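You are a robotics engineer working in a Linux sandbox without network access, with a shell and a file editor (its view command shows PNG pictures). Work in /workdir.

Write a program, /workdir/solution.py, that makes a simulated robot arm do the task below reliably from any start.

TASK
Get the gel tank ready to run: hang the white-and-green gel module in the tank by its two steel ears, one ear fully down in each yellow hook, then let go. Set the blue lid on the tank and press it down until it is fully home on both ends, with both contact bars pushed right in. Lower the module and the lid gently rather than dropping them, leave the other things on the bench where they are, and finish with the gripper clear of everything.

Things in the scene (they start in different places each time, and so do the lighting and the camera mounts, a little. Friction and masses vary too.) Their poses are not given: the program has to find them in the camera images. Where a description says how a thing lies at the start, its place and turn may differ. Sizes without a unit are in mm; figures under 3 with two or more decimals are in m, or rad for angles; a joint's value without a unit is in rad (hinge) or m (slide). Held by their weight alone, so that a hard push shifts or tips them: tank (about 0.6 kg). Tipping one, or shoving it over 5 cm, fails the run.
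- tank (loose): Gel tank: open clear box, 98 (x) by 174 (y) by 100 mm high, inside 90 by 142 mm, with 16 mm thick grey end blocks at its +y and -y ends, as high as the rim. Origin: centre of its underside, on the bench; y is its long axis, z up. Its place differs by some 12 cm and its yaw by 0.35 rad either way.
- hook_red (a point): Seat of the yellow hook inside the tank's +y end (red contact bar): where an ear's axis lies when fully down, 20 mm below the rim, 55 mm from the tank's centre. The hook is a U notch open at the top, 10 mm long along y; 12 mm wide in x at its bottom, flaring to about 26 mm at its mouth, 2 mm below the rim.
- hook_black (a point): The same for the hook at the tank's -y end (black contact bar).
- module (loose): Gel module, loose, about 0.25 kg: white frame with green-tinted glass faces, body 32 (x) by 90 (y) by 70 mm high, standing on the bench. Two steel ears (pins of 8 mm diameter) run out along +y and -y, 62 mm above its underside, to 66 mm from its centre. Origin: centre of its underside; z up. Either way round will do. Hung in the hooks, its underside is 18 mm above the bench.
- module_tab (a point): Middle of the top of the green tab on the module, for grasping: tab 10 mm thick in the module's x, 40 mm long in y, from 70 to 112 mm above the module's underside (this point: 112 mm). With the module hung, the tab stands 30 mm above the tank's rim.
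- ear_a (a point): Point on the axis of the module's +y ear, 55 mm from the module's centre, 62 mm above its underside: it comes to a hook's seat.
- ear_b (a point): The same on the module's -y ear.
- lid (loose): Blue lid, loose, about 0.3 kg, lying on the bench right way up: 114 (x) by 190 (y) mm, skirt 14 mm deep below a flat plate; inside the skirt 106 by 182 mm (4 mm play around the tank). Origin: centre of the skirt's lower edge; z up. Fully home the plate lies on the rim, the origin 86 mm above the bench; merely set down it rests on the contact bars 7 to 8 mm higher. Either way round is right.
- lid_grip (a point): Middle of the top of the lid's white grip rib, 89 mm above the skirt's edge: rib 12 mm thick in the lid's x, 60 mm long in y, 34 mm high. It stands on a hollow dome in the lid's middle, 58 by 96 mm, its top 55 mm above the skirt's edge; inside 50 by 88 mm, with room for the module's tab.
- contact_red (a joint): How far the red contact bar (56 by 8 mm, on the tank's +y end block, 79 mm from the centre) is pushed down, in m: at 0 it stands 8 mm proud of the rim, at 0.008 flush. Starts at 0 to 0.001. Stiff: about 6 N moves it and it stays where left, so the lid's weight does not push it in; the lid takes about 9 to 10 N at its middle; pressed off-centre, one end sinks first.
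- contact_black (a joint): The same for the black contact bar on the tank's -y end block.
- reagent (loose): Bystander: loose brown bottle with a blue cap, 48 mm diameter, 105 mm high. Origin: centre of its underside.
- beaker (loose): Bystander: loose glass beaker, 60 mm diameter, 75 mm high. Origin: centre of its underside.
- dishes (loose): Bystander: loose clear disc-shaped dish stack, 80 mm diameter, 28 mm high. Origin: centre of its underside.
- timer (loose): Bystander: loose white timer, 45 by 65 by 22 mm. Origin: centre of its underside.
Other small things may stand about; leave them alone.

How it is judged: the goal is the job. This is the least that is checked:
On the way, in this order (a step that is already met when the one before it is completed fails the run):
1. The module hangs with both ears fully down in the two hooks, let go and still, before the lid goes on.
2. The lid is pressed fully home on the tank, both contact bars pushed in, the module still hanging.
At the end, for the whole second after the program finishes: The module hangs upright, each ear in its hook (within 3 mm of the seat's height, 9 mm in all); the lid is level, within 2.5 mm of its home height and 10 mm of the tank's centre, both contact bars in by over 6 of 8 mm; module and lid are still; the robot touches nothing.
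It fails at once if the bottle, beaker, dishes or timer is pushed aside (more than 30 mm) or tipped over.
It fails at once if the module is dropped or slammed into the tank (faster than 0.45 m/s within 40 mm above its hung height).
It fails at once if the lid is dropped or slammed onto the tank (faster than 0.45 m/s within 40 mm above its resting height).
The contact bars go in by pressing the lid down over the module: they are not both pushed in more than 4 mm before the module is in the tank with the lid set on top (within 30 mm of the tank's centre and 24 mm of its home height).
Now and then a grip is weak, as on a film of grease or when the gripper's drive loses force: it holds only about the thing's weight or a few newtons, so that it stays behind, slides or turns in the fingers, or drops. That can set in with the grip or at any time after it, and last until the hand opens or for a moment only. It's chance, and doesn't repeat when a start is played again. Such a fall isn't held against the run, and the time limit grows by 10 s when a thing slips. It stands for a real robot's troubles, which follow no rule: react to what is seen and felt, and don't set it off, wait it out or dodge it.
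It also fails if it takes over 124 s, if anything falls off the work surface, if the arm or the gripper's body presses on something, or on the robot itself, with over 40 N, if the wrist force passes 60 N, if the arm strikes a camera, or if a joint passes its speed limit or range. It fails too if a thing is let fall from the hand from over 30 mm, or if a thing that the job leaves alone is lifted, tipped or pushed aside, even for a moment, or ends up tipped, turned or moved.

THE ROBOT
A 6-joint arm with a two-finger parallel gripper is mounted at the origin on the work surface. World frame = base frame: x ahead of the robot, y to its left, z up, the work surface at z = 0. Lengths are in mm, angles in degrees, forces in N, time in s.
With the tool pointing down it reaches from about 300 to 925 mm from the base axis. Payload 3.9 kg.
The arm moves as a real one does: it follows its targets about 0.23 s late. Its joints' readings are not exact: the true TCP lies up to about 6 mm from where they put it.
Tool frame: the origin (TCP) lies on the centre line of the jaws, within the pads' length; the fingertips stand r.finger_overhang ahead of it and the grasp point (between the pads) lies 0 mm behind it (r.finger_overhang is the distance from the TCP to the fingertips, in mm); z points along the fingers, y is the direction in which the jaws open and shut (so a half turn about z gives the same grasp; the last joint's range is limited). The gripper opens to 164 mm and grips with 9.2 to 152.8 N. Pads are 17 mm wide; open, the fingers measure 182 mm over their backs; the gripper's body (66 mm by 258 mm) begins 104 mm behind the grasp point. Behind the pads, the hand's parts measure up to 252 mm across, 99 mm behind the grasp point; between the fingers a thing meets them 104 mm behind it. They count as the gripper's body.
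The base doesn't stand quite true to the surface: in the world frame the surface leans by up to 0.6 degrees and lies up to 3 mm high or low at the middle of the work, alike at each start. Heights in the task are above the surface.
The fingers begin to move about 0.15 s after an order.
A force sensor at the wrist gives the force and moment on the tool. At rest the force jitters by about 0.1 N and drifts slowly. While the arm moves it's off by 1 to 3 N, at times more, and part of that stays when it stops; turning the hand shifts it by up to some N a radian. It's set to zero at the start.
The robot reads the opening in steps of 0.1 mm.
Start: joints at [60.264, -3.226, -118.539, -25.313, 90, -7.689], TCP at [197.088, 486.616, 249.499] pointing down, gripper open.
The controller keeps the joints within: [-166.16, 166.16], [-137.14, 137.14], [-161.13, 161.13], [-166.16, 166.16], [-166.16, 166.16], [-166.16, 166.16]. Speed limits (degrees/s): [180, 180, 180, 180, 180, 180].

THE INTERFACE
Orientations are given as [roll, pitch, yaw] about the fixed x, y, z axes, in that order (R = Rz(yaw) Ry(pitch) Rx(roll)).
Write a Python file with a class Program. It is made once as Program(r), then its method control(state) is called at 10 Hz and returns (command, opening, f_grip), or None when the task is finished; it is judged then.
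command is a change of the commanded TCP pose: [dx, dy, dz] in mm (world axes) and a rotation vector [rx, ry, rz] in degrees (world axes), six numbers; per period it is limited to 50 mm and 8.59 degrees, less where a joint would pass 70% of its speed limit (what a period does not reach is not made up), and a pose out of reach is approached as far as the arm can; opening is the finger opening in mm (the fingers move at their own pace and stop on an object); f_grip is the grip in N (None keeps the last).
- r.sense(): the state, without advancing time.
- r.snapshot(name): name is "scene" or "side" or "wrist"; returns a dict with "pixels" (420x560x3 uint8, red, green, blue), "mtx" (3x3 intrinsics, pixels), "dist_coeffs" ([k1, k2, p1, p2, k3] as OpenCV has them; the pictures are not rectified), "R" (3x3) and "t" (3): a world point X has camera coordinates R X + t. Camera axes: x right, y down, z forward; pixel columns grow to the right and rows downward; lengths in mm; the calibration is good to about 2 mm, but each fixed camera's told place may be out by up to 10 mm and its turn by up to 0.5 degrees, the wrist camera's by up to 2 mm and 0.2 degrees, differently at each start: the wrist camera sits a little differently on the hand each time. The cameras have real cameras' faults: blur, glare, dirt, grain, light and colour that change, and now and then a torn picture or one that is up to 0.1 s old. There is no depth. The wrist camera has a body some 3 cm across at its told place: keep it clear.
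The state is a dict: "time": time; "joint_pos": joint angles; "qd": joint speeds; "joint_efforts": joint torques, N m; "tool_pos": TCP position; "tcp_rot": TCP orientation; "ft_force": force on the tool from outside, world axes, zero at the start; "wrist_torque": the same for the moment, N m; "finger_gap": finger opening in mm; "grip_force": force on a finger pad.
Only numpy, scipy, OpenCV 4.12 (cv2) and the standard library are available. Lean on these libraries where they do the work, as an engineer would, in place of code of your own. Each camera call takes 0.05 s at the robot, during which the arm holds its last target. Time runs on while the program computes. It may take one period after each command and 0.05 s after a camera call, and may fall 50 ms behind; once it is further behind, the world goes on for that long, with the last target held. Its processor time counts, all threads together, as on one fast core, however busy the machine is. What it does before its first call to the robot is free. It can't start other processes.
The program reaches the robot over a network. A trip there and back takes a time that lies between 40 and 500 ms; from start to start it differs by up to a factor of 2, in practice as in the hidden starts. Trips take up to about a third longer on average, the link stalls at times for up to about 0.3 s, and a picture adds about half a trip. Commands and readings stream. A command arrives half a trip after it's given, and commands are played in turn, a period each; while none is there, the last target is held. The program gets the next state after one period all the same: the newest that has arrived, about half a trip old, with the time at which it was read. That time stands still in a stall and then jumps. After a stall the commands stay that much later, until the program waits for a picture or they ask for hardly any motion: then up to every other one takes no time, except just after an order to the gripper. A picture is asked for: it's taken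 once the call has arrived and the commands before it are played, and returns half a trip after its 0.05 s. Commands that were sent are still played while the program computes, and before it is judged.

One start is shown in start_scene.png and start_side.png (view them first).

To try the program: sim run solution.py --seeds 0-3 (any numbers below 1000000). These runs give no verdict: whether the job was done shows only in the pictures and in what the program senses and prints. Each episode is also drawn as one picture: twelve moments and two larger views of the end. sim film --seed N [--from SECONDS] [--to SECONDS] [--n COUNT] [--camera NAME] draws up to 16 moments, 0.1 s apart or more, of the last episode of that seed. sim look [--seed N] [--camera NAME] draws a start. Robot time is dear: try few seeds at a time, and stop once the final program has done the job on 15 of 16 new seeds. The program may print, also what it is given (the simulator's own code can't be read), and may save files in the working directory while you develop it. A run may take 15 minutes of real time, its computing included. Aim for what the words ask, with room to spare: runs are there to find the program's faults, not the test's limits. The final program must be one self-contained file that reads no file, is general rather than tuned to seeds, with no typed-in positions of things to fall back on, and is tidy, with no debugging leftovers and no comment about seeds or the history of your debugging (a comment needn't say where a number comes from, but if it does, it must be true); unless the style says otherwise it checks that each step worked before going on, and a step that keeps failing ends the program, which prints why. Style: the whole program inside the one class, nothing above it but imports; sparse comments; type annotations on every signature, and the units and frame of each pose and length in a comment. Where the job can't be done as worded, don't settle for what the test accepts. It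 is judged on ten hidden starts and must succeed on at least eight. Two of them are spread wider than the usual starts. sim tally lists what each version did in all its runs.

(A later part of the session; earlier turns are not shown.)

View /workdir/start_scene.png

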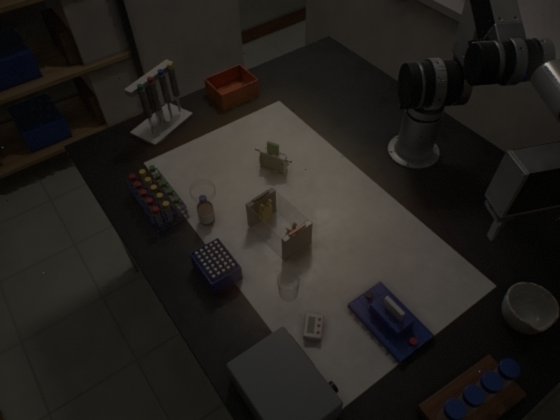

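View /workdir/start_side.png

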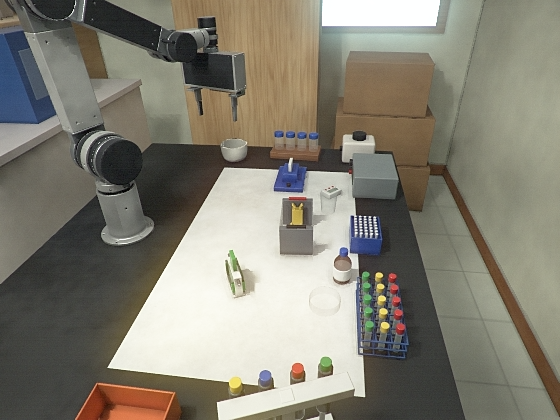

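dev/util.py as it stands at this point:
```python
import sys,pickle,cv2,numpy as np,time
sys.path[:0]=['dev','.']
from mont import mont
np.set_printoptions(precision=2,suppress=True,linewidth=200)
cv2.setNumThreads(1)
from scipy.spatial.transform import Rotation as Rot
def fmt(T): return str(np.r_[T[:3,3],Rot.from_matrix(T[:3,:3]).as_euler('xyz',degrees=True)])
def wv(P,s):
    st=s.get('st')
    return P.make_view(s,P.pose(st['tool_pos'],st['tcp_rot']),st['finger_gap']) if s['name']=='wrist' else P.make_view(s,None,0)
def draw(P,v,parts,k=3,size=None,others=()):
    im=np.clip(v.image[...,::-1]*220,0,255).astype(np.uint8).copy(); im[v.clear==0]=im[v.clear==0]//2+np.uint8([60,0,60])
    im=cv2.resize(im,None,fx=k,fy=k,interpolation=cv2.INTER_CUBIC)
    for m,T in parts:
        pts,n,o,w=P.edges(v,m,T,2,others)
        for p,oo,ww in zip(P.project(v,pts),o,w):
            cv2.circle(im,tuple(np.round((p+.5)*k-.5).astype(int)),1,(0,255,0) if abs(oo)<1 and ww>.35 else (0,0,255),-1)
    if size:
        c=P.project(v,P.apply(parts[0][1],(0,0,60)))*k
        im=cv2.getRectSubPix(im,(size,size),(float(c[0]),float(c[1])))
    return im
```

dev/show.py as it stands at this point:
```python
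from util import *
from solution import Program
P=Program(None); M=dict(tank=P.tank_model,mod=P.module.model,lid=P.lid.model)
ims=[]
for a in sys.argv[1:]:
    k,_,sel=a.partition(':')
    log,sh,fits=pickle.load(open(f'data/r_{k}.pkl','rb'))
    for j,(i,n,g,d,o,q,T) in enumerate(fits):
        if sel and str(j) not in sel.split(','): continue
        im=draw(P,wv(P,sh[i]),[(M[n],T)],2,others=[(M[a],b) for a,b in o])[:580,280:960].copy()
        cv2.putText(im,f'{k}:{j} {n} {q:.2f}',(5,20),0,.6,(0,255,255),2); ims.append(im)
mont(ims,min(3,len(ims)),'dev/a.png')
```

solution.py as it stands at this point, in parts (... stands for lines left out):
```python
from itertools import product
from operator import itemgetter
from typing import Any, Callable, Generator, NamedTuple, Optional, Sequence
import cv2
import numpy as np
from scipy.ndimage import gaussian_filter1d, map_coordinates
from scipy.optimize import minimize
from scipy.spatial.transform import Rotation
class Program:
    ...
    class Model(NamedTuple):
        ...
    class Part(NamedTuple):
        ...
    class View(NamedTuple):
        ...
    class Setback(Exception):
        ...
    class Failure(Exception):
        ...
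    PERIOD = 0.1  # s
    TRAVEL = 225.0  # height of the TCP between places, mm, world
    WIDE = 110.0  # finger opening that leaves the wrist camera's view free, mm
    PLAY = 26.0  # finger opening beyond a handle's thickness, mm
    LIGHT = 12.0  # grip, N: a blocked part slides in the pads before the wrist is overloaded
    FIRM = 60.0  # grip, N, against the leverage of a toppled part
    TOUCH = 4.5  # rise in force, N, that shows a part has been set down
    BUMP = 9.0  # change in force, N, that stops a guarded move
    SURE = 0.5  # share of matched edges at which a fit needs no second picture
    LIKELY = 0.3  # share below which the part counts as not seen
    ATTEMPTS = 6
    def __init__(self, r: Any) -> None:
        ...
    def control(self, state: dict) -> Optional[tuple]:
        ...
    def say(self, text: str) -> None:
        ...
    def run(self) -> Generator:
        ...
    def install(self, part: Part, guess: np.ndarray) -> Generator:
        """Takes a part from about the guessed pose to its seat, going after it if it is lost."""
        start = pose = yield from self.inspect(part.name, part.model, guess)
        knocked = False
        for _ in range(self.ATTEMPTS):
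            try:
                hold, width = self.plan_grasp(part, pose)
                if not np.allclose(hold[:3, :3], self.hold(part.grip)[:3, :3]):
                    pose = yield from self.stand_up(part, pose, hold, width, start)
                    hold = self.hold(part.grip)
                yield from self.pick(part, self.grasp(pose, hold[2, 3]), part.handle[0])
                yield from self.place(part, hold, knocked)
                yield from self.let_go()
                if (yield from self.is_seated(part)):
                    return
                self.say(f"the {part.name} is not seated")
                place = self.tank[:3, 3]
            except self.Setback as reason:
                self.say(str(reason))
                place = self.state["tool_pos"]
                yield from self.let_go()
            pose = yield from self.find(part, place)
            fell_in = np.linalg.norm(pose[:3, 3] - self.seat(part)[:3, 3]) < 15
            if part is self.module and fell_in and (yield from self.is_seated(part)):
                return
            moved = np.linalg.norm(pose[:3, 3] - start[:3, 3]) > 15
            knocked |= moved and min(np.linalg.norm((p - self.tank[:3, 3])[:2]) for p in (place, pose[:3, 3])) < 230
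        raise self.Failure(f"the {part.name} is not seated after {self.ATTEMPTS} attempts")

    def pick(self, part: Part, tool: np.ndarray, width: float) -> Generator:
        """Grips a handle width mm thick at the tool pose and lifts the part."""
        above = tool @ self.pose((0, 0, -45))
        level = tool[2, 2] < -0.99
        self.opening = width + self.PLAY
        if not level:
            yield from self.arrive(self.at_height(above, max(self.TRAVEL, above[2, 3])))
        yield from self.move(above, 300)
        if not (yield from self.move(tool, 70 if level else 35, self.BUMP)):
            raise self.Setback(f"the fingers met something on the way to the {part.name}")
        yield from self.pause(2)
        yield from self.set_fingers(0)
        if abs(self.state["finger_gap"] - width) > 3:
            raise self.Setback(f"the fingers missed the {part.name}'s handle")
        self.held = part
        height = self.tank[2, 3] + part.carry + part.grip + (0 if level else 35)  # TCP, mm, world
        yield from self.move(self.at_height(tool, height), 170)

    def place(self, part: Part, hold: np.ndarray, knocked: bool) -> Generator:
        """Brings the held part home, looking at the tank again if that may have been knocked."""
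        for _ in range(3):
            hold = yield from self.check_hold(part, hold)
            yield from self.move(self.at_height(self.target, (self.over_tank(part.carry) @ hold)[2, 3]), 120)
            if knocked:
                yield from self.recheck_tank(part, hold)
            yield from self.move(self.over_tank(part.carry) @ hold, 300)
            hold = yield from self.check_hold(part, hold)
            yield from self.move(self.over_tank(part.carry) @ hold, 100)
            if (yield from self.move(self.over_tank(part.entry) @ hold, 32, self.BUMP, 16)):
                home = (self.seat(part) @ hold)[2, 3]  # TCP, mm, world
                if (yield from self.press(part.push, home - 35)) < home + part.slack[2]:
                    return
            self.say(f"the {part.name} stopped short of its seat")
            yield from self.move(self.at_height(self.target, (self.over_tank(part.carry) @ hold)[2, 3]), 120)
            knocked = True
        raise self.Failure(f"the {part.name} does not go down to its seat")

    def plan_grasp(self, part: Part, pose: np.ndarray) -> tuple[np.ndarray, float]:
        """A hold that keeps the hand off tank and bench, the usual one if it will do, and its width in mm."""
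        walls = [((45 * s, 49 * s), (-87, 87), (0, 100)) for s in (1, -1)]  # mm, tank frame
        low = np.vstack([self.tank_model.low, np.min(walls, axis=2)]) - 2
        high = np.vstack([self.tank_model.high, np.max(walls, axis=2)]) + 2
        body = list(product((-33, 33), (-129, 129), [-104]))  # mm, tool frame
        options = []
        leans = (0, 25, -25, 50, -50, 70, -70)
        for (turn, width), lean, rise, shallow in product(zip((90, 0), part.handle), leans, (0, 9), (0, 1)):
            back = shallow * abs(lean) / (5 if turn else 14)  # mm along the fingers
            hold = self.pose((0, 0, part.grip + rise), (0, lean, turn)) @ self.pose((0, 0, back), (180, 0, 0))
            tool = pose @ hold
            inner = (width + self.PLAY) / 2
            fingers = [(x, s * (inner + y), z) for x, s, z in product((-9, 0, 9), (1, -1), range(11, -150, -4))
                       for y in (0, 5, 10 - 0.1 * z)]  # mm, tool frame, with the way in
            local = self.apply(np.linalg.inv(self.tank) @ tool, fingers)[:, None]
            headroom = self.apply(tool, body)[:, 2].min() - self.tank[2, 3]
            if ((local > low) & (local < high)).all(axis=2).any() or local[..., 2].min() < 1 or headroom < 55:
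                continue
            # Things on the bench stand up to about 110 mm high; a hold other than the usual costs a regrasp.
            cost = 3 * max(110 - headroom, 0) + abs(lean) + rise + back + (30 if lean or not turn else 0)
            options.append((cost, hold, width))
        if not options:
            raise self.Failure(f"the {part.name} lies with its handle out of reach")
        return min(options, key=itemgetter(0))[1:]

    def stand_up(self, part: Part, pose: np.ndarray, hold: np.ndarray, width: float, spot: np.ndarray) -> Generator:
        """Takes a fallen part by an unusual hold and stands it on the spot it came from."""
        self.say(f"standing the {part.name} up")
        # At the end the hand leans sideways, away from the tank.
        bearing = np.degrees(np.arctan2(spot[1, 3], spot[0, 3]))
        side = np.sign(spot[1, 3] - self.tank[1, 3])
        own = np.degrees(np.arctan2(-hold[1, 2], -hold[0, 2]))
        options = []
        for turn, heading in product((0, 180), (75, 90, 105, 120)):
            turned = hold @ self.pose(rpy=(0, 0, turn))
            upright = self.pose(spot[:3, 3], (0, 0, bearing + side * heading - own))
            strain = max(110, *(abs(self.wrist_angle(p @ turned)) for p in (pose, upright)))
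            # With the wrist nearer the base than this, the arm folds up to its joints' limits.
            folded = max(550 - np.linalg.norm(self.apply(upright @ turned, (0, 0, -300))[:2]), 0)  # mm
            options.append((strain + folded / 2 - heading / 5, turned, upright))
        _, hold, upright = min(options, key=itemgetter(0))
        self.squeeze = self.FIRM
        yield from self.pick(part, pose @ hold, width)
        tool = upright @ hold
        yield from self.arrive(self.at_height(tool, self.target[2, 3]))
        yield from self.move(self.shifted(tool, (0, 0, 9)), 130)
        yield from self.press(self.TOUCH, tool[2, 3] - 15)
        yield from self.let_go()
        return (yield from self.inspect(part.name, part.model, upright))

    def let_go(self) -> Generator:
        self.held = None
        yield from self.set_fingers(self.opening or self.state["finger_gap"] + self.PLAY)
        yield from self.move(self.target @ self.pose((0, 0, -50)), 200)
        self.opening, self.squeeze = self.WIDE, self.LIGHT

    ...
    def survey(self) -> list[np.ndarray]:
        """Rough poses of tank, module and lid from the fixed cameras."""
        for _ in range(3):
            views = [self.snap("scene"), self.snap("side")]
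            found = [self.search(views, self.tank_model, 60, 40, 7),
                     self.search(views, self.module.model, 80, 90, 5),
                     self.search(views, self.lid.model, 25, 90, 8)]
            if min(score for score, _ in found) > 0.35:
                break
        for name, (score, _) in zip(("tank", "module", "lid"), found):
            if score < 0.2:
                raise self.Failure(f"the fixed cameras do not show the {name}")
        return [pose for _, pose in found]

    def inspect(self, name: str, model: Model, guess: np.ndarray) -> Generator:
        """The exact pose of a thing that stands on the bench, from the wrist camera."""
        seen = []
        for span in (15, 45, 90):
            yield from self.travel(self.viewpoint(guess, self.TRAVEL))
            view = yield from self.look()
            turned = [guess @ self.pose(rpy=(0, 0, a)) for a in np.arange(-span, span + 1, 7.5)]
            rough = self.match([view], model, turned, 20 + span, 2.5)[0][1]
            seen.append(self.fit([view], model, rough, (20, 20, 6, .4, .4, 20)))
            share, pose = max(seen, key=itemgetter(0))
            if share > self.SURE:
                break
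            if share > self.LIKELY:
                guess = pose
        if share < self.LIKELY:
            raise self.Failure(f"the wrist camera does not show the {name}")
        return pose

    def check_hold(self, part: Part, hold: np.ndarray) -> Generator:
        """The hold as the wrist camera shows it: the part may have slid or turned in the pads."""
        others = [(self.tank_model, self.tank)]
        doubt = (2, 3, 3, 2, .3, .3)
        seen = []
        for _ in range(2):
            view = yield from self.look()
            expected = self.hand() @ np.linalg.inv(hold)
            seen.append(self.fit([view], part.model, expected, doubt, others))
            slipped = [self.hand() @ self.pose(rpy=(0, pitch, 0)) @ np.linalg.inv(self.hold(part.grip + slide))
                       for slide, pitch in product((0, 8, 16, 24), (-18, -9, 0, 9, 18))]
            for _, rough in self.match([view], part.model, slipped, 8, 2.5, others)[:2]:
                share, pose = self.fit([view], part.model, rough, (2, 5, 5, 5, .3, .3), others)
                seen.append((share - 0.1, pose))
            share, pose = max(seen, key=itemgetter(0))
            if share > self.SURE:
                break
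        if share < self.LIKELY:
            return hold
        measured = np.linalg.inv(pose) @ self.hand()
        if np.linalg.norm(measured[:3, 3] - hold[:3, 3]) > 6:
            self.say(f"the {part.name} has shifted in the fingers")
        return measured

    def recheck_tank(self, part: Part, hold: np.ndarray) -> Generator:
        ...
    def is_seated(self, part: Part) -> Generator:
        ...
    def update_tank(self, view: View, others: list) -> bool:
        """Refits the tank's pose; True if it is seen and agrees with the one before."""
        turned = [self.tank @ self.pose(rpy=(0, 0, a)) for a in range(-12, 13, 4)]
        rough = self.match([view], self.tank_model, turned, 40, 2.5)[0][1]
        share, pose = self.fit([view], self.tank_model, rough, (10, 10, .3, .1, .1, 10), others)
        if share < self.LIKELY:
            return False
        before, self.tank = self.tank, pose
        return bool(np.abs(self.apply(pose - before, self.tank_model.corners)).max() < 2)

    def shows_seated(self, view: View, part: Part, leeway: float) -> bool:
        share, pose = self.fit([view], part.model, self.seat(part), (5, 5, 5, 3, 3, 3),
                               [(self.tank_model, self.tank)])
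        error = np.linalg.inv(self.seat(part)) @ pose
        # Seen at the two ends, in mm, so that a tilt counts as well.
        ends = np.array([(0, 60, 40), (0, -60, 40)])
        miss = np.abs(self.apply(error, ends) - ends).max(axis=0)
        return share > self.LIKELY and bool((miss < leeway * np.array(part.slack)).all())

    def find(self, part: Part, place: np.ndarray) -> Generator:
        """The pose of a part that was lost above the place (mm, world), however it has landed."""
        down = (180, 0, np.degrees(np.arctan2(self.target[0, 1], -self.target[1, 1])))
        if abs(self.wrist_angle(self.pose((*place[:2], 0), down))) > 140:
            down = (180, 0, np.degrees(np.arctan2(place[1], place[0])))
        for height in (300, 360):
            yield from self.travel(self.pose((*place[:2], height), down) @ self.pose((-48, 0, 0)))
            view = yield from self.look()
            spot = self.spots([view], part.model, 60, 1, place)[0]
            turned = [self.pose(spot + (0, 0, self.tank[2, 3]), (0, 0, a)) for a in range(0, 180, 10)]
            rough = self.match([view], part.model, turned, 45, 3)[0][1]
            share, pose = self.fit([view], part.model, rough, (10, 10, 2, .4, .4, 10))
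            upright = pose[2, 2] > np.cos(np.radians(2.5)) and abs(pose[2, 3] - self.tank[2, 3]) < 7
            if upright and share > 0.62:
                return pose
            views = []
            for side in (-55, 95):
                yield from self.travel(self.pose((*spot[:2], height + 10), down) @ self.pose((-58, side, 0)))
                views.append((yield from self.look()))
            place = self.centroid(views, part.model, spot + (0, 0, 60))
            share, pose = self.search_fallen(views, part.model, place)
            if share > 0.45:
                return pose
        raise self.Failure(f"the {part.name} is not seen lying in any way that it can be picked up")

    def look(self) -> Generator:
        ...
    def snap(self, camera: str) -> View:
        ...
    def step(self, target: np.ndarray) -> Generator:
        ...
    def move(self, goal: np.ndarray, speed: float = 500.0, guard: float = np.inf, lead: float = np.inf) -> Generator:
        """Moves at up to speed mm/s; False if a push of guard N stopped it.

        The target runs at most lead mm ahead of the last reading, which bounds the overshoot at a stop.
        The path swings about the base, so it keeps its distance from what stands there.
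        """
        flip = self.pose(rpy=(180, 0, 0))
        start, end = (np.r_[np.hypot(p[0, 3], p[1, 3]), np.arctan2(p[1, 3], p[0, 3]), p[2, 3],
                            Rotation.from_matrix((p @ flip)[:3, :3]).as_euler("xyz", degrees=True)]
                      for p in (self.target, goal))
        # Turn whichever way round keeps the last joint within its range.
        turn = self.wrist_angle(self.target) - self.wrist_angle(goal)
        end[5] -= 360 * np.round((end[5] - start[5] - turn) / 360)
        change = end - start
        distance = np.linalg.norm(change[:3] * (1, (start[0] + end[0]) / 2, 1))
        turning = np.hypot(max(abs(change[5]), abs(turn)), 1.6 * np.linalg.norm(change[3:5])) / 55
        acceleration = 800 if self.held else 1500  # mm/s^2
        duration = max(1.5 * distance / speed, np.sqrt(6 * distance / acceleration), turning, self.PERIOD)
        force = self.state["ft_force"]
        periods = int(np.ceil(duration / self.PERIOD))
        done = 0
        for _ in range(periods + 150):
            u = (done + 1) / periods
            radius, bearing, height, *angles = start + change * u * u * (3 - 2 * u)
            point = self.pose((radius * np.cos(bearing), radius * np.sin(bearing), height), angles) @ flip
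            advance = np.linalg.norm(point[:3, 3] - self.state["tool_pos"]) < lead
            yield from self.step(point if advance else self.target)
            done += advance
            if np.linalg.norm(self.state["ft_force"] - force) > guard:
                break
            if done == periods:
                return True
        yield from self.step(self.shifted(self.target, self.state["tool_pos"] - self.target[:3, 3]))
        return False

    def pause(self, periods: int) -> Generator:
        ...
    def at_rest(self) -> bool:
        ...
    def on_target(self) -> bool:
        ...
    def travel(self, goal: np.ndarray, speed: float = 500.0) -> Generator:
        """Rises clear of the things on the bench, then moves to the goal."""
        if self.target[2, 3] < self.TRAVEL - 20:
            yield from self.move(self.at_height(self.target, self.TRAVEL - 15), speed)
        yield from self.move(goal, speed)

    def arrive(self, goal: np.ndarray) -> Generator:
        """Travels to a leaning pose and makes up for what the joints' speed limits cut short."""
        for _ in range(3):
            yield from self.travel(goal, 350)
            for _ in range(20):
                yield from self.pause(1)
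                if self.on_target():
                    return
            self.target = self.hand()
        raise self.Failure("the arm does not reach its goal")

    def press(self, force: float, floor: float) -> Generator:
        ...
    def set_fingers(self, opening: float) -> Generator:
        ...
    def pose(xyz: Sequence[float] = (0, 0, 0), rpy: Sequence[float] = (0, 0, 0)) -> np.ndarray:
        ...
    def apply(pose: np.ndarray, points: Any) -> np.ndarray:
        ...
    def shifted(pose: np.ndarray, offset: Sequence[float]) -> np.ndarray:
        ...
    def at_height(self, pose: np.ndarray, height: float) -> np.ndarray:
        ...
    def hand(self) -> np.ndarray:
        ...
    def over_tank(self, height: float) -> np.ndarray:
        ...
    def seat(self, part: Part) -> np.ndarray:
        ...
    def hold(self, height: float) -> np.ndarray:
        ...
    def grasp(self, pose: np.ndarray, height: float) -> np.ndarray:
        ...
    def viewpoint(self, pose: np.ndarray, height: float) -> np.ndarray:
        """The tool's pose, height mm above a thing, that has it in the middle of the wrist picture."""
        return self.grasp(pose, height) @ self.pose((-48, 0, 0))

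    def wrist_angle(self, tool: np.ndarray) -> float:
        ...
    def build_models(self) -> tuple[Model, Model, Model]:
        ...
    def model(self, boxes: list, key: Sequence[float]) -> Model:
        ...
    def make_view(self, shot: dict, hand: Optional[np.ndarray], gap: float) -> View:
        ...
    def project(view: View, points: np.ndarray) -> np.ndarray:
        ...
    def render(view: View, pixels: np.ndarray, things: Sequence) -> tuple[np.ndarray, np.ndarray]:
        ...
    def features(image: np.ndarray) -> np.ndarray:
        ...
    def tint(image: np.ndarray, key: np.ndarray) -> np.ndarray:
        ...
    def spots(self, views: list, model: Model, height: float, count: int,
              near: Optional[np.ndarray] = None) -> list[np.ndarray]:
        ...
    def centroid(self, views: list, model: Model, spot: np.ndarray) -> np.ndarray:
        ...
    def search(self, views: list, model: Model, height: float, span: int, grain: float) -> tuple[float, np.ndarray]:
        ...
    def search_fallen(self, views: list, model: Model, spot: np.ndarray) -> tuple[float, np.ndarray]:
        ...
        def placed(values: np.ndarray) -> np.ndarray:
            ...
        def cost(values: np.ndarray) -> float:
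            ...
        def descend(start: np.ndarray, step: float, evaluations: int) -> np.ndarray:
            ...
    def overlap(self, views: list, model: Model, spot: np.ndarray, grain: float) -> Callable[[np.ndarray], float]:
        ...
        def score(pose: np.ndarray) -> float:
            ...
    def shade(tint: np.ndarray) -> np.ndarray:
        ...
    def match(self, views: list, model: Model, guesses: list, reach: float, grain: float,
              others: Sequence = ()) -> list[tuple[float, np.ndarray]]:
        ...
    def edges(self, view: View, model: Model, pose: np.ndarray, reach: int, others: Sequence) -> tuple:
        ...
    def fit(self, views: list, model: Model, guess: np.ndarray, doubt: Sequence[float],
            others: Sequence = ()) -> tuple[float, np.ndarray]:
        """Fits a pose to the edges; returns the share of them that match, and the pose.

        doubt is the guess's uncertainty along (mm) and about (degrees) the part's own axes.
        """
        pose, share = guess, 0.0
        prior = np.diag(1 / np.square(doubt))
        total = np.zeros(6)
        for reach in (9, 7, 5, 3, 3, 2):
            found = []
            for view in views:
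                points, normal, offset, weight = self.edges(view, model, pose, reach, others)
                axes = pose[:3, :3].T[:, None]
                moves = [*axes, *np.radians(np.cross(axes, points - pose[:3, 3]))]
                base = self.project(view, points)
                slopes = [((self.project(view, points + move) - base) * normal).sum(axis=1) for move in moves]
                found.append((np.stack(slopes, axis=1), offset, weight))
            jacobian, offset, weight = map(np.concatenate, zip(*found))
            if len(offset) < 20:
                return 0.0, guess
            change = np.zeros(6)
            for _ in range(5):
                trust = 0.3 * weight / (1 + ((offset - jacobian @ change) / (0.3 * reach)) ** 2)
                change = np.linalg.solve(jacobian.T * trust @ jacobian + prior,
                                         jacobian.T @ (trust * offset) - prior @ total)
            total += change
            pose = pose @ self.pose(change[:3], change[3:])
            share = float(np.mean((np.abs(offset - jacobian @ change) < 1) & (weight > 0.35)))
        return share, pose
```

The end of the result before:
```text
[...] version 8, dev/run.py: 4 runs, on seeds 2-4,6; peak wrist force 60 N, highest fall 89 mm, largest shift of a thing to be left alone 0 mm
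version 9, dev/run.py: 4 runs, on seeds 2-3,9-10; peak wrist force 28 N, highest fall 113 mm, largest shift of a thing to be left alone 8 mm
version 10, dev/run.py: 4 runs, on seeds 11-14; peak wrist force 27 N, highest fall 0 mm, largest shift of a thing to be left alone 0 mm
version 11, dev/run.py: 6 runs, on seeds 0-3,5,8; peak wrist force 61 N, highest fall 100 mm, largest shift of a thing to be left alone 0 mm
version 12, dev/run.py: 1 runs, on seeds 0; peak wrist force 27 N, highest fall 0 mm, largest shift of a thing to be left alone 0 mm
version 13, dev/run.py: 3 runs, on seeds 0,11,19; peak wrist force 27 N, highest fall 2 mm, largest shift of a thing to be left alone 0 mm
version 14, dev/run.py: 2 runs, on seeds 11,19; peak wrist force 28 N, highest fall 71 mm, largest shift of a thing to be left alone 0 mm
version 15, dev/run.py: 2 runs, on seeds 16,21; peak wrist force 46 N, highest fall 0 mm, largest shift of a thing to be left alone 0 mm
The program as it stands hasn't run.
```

```bash
cd /workdir && python3 - <<'E'
import sys; sys.path.insert(0,'dev'); sys.path.insert(0,'.')
from util import *
log,sh,fits=pickle.load(open('data/r_820024.pkl','rb'))
for j,(i,n,g,d,o,q,T) in enumerate(fits): print(j,f"{sh[i]['st']['time']:.0f}",n,f"{q:.2f}",fmt(T))
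F=np.array([[l[0]['time'],np.linalg.norm(l[0]['ft_force'])] for l in log]); print(F[F[:,1]>30])
E
```

```text
0 6 tank 0.69 [589.27 -12.28   5.04   0.27  -0.03 -16.14]
1 8 mod 0.81 [ 525.59 -337.33    4.08    0.09   -0.12  -41.34]
2 16 mod 0.85 [ 526.16 -336.95    4.68   -0.07    0.16  138.58]
3 32 lid 0.93 [449.85 427.2    9.52   0.36  -0.16  27.12]
4 54 tank 0.69 [589.31 -12.18   5.01   0.37   0.   -16.11]
5 57 mod 0.33 [ 410.42 -524.89    1.63   -0.01   -0.13  -63.31]
6 59 mod 0.16 [ 359.28 -502.15    0.86    0.03    0.01  -85.01]
7 60 mod 0.09 [ 325.73 -451.56    1.34    0.07   -0.08 -100.55]
8 68 mod 0.34 [ 372.18 -516.13    5.16   -0.02    0.29   90.29]
9 72 mod 0.43 [ 410.33 -535.31    5.5    -0.51    7.13  116.88]
10 72 mod 0.35 [ 413.84 -539.98    6.6    -0.66   10.34  120.16]
11 72 mod 0.46 [ 399.08 -515.56    5.92   -0.92   12.02  -64.22]
12 72 mod 0.46 [ 397.93 -516.55    5.68   -2.22   11.72  -64.36]
13 72 mod 0.34 [ 413.37 -539.67    6.33   -0.49   10.01  120.24]
14 72 mod 0.36 [ 414.01 -540.16    6.69   -0.69   10.51  120.22]
15 72 mod 0.34 [ 414.8  -539.06    6.11    1.7   -10.07  -59.82]
16 72 mod 0.36 [ 414.08 -540.15    6.71    0.73  -10.52  -59.77]
17 72 mod 0.43 [ 410.49 -535.12    5.33   -0.63    7.04  116.9 ]
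18 72 mod 0.35 [ 413.84 -540.03    6.65   -0.63   10.37  120.19]
19 72 mod 0.47 [ 398.17 -516.44    5.55    1.99  -11.73  115.67]
20 72 mod 0.46 [ 397.8  -516.52    5.81    2.36  -11.79  115.62]
21 82 mod 0.83 [ 398.32 -516.82  173.79   -1.22   11.74  -64.45]
22 82 mod 0.34 [ 358.98 -519.17  162.13  -20.65   11.69  -64.29]
23 82 mod 0.58 [ 381.   -526.32  176.64  -10.59   11.64  -64.47]
24 87 mod 0.80 [589.48 -11.97 135.88   1.5    0.04 -16.12]
25 87 mod 0.80 [589.61 -11.78 135.37   1.81   0.04 -16.04]
26 87 mod 0.81 [590.78  -8.81 133.98   4.56  -0.12 -15.95]
27 101 tank 0.70 [589.2  -11.96   5.07   0.37   0.01 -16.17]
28 101 mod 0.67 [590.39 -12.62  22.46  -0.04  -0.23 -16.21]
29 104 lid 0.86 [400.89 486.46  10.96   0.4   -0.73  64.96]
30 110 lid 0.92 [401.71 486.83 154.28   0.74  -0.84  65.03]
31 110 lid 0.94 [401.67 486.85 154.09   0.88  -0.85  65.03]
32 110 lid 0.95 [401.51 486.93 153.64   1.41  -0.85  65.01]
33 114 lid 0.98 [588.66 -12.89 156.06   0.57   0.11 -16.19]
34 114 lid 0.98 [588.63 -12.88 156.09   0.57   0.18 -16.21]
35 114 lid 0.98 [588.64 -12.85 155.9    0.66   0.16 -16.21]
36 126 lid 0.96 [590.19 -11.84  90.68   0.28  -0.11 -16.23]
[[62.27 37.67]]
```

```bash
cd /workdir && python3 dev/show.py 820024:5,6,7,8,20,21
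```

View /workdir/dev/a.png

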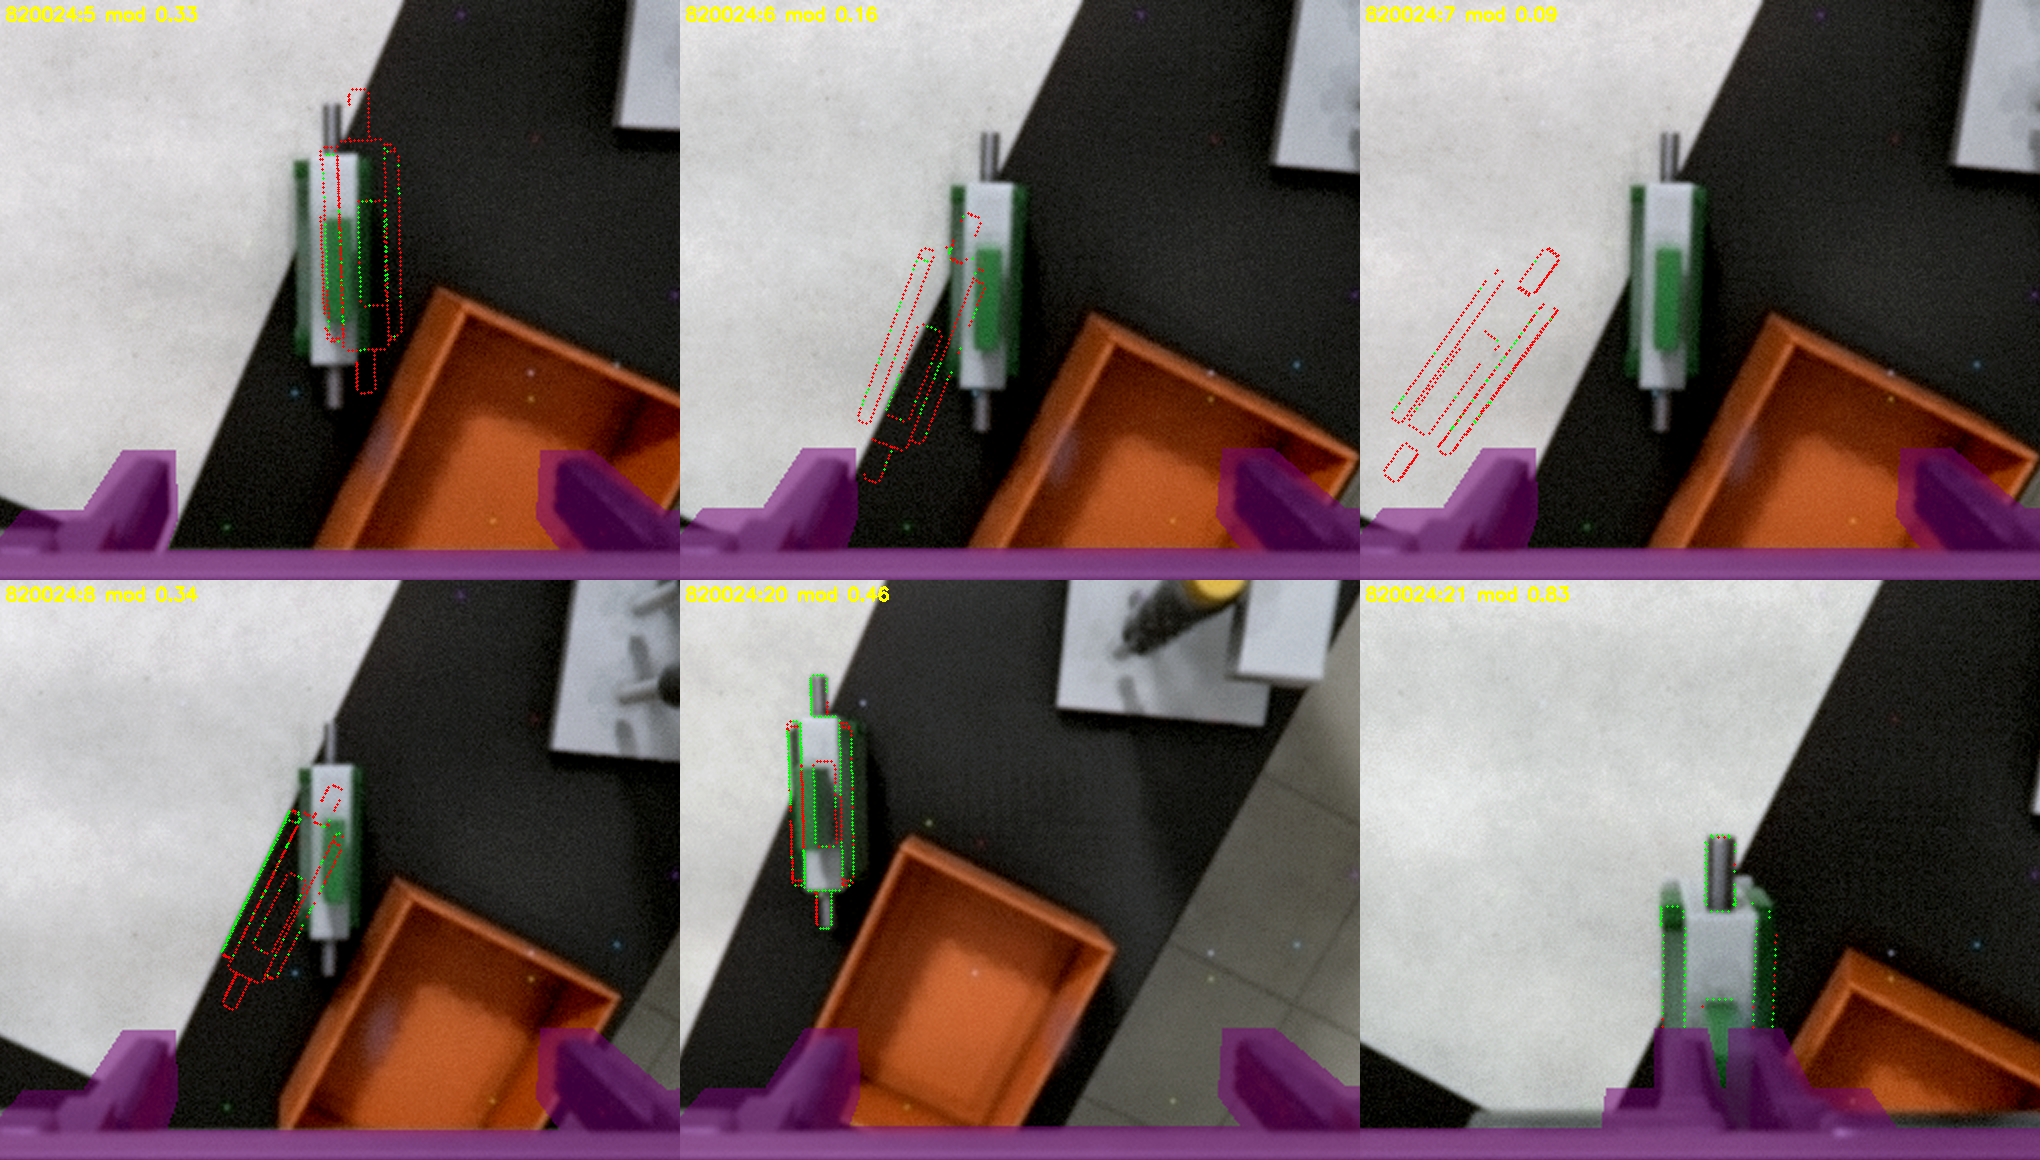

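```bash
cd /workdir && cat > dev/t7.py <<'E'
import sys; sys.path.insert(0,'/workdir/dev'); sys.path.insert(0,'/workdir')
from util import *
from solution import Program
P=Program(None)
log,sh,fits=pickle.load(open('data/r_820024.pkl','rb'))
true=P.pose((398,-517,4),(0,0,-64))
for j in (5,6,7,8):
    v=wv(P,sh[fits[j][0]])
    for span in (15,45,90):
        guess=true@P.pose((8,-6,0),(0,0,5))
        turned=[guess@P.pose(rpy=(0,0,a)) for a in np.arange(-span,span+1,7.5)]
        m=P.match([v],P.module.model,turned,20+span,2.5)
        q,T=P.fit([v],P.module.model,m[0][1],(20,20,6,.4,.4,20))
        print(j,span,f'{m[0][0]:.2f}',fmt(m[0][1]),f'{q:.2f}',fmt(T))
    print('  from truth',P.fit([v],P.module.model,true,(20,20,6,.4,.4,20))[0])
E
python3 dev/t7.py
```

```text
5 15 0.59 [ 398.45 -515.15    4.      0.      0.    -66.5 ] 0.79 [ 399.58 -515.48    4.49    0.07   -0.16  -64.96]
5 45 0.59 [ 398.52 -514.78    4.      0.      0.    -66.5 ] 0.79 [ 399.58 -515.48    4.5     0.07   -0.16  -64.96]
5 90 0.58 [ 398.56 -514.6     4.      0.      0.    -66.5 ] 0.79 [ 399.58 -515.48    4.49    0.07   -0.16  -64.96]
  from truth 0.7935656836461126
6 15 0.59 [ 398.45 -515.15    4.      0.      0.    -66.5 ] 0.81 [ 399.52 -515.35    3.69    0.1    -0.07  -64.92]
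6 45 0.59 [ 398.52 -514.78    4.      0.      0.    -66.5 ] 0.81 [ 399.52 -515.35    3.69    0.1    -0.07  -64.92]
6 90 0.59 [ 398.56 -514.6     4.      0.      0.    -66.5 ] 0.81 [ 399.52 -515.34    3.69    0.1    -0.07  -64.92]
  from truth 0.8097982708933718
7 15 0.58 [ 398.45 -515.15    4.      0.      0.    -66.5 ] 0.79 [ 399.57 -515.3     3.34    0.06   -0.05  -64.96]
7 45 0.59 [ 398.52 -514.78    4.      0.      0.    -66.5 ] 0.79 [ 399.57 -515.3     3.33    0.06   -0.05  -64.95]
7 90 0.59 [ 398.56 -514.6     4.      0.      0.    -66.5 ] 0.79 [ 399.56 -515.3     3.33    0.06   -0.05  -64.96]
  from truth 0.7896253602305475
8 15 0.70 [ 405.45 -529.15    4.      0.      0.    -66.5 ] 0.82 [ 406.39 -528.02    4.86    0.03   -0.26  -63.16]
8 45 0.70 [ 405.74 -529.23    4.      0.      0.    -66.5 ] 0.82 [ 406.38 -528.02    4.89    0.03   -0.26  -63.16]
8 90 0.70 [ 405.89 -529.27    4.      0.      0.    -66.5 ] 0.82 [ 406.38 -528.02    4.88    0.03   -0.26  -63.16]
  from truth 0.20316622691292877
```

```bash
cd /workdir && python3 - <<'E'
s=open('solution.py').read()
R=[
('"""Takes a part from about the guessed pose to its seat, going after it if it is lost."""','"""Takes a part from about the guessed pose (mm, world) to its seat, going after it if it is lost."""'),
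('"""Grips a handle width mm thick at the tool pose and lifts the part."""','"""Grips a handle width mm thick at the tool pose (mm, world) and lifts the part."""'),
('"""Brings the held part home, looking at the tank again if that may have been knocked."""','"""Brings the part home from its hold (mm, part frame), looking at the tank again if knocked."""'),
('"""A hold that keeps the hand off tank and bench, the usual one if it will do, and its width in mm."""','"""A hold (mm, part frame) clear of tank and bench, the usual one if it will do, and its width in mm."""'),
('"""Takes a fallen part by an unusual hold and stands it on the spot it came from."""','"""Takes a fallen part by an unusual hold and stands it on the spot (mm, world) it came from."""'),
('        yield from self.move(self.target @ self.pose((0, 0, -50)), 200)\n','        yield from self.move(self.target @ self.pose((0, 0, -50)), 200)  # mm, tool frame\n'),
('"""Rough poses of tank, module and lid from the fixed cameras."""','"""Rough poses (mm, world) of tank, module and lid from the fixed cameras."""'),
('"""The exact pose of a thing that stands on the bench, from the wrist camera."""','"""The exact pose (mm, world) of a thing that stands on the bench, from the wrist camera."""'),
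('"""The hold as the wrist camera shows it: the part may have slid or turned in the pads."""','"""The hold (mm, part frame) as the wrist camera shows it: the part may have slid or turned."""'),
('        doubt = (2, 3, 3, 2, .3, .3)\n','        doubt = (2, 3, 3, 2, .3, .3)  # mm and degrees, part frame\n'),
('"""Refits the tank\'s pose; True if it is seen and agrees with the one before."""','"""Refits the tank\'s pose (mm, world); True if it is seen and within 2 mm of the one before."""'),
('# Seen at the two ends, in mm, so that a tilt counts as well.','# Judged at the two ends (mm, part frame), so that a tilt counts as well.'),
('        for height in (300, 360):\n','        for height in (300, 360):  # TCP, mm, world\n'),
('            for side in (-55, 95):\n','            for side in (-55, 95):  # mm, tool frame\n'),
('"""Moves at up to speed mm/s; False if a push of guard N stopped it.','"""Moves to the goal (mm, world) at up to speed mm/s; False if a push of guard N stopped it.'),
('"""Rises clear of the things on the bench, then moves to the goal."""','"""Rises clear of the things on the bench, then moves to the goal (mm, world)."""'),
('"""Travels to a leaning pose and makes up for what the joints\' speed limits cut short."""','"""Travels to a leaning pose (mm, world), making up for what the joints\' speed limits cut short."""'),
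('        return self.grasp(pose, height) @ self.pose((-48, 0, 0))\n','        return self.grasp(pose, height) @ self.pose((-48, 0, 0))  # mm, tool frame\n'),
('"""Fits a pose to the edges; returns the share of them that match, and the pose.','"""Fits a pose (mm, world) to the edges; returns the share of them that match, and the pose.'),
]
for a,b in R:
    assert s.count(a)==1,a
    s=s.replace(a,b)
open('solution.py','w').write(s)
import ast
t=ast.parse(s)
for n in ast.walk(t):
    if isinstance(n,ast.FunctionDef):
        if n.returns is None or any(a.annotation is None and a.arg!='self' for a in n.args.args): print('untyped',n.name)
print(max(map(len,s.splitlines())))
E
md5sum solution.py; sim run solution.py --seeds 100-103
```

```text
117
70321307012dacfcad98452bec0436f3  solution.py
seed 100: ran (58.71 s, 1.9 s of it while the program computed)
  peaks (forces smoothed over 0.04 s; joint_speed as a share of its limit): {'wrist_N': 23.92, 'joint_speed': 0.35}
  printed:
    57 s: done: the module hangs in its hooks and the lid is home
seed 101: ran (59.33 s, 1.45 s of it while the program computed)
  peaks (forces smoothed over 0.04 s; joint_speed as a share of its limit): {'wrist_N': 23.4, 'joint_speed': 0.36}
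  printed:
    58 s: done: the module hangs in its hooks and the lid is home
seed 102: ran (54.18 s, 1.98 s of it while the program computed)
  peaks (forces smoothed over 0.04 s; joint_speed as a share of its limit): {'wrist_N': 26.27, 'joint_speed': 0.37}
  printed:
    53 s: done: the module hangs in its hooks and the lid is home
seed 103: ran (61.4 s, 1.97 s of it while the program computed)
  peaks (forces smoothed over 0.04 s; joint_speed as a share of its limit): {'wrist_N': 25.51, 'joint_speed': 0.42}
  printed:
    60 s: done: the module hangs in its hooks and the lid is home
seed 100 drawn, picture: /workdir/pics/film_75_100.png
seed 101 drawn, picture: /workdir/pics/film_75_101.png
seed 102 drawn, picture: /workdir/pics/film_75_102.png
seed 103 drawn, picture: /workdir/pics/film_75_103.png
4 run
```

View /workdir/pics/film_75_100.png

View /workdir/pics/film_75_103.png

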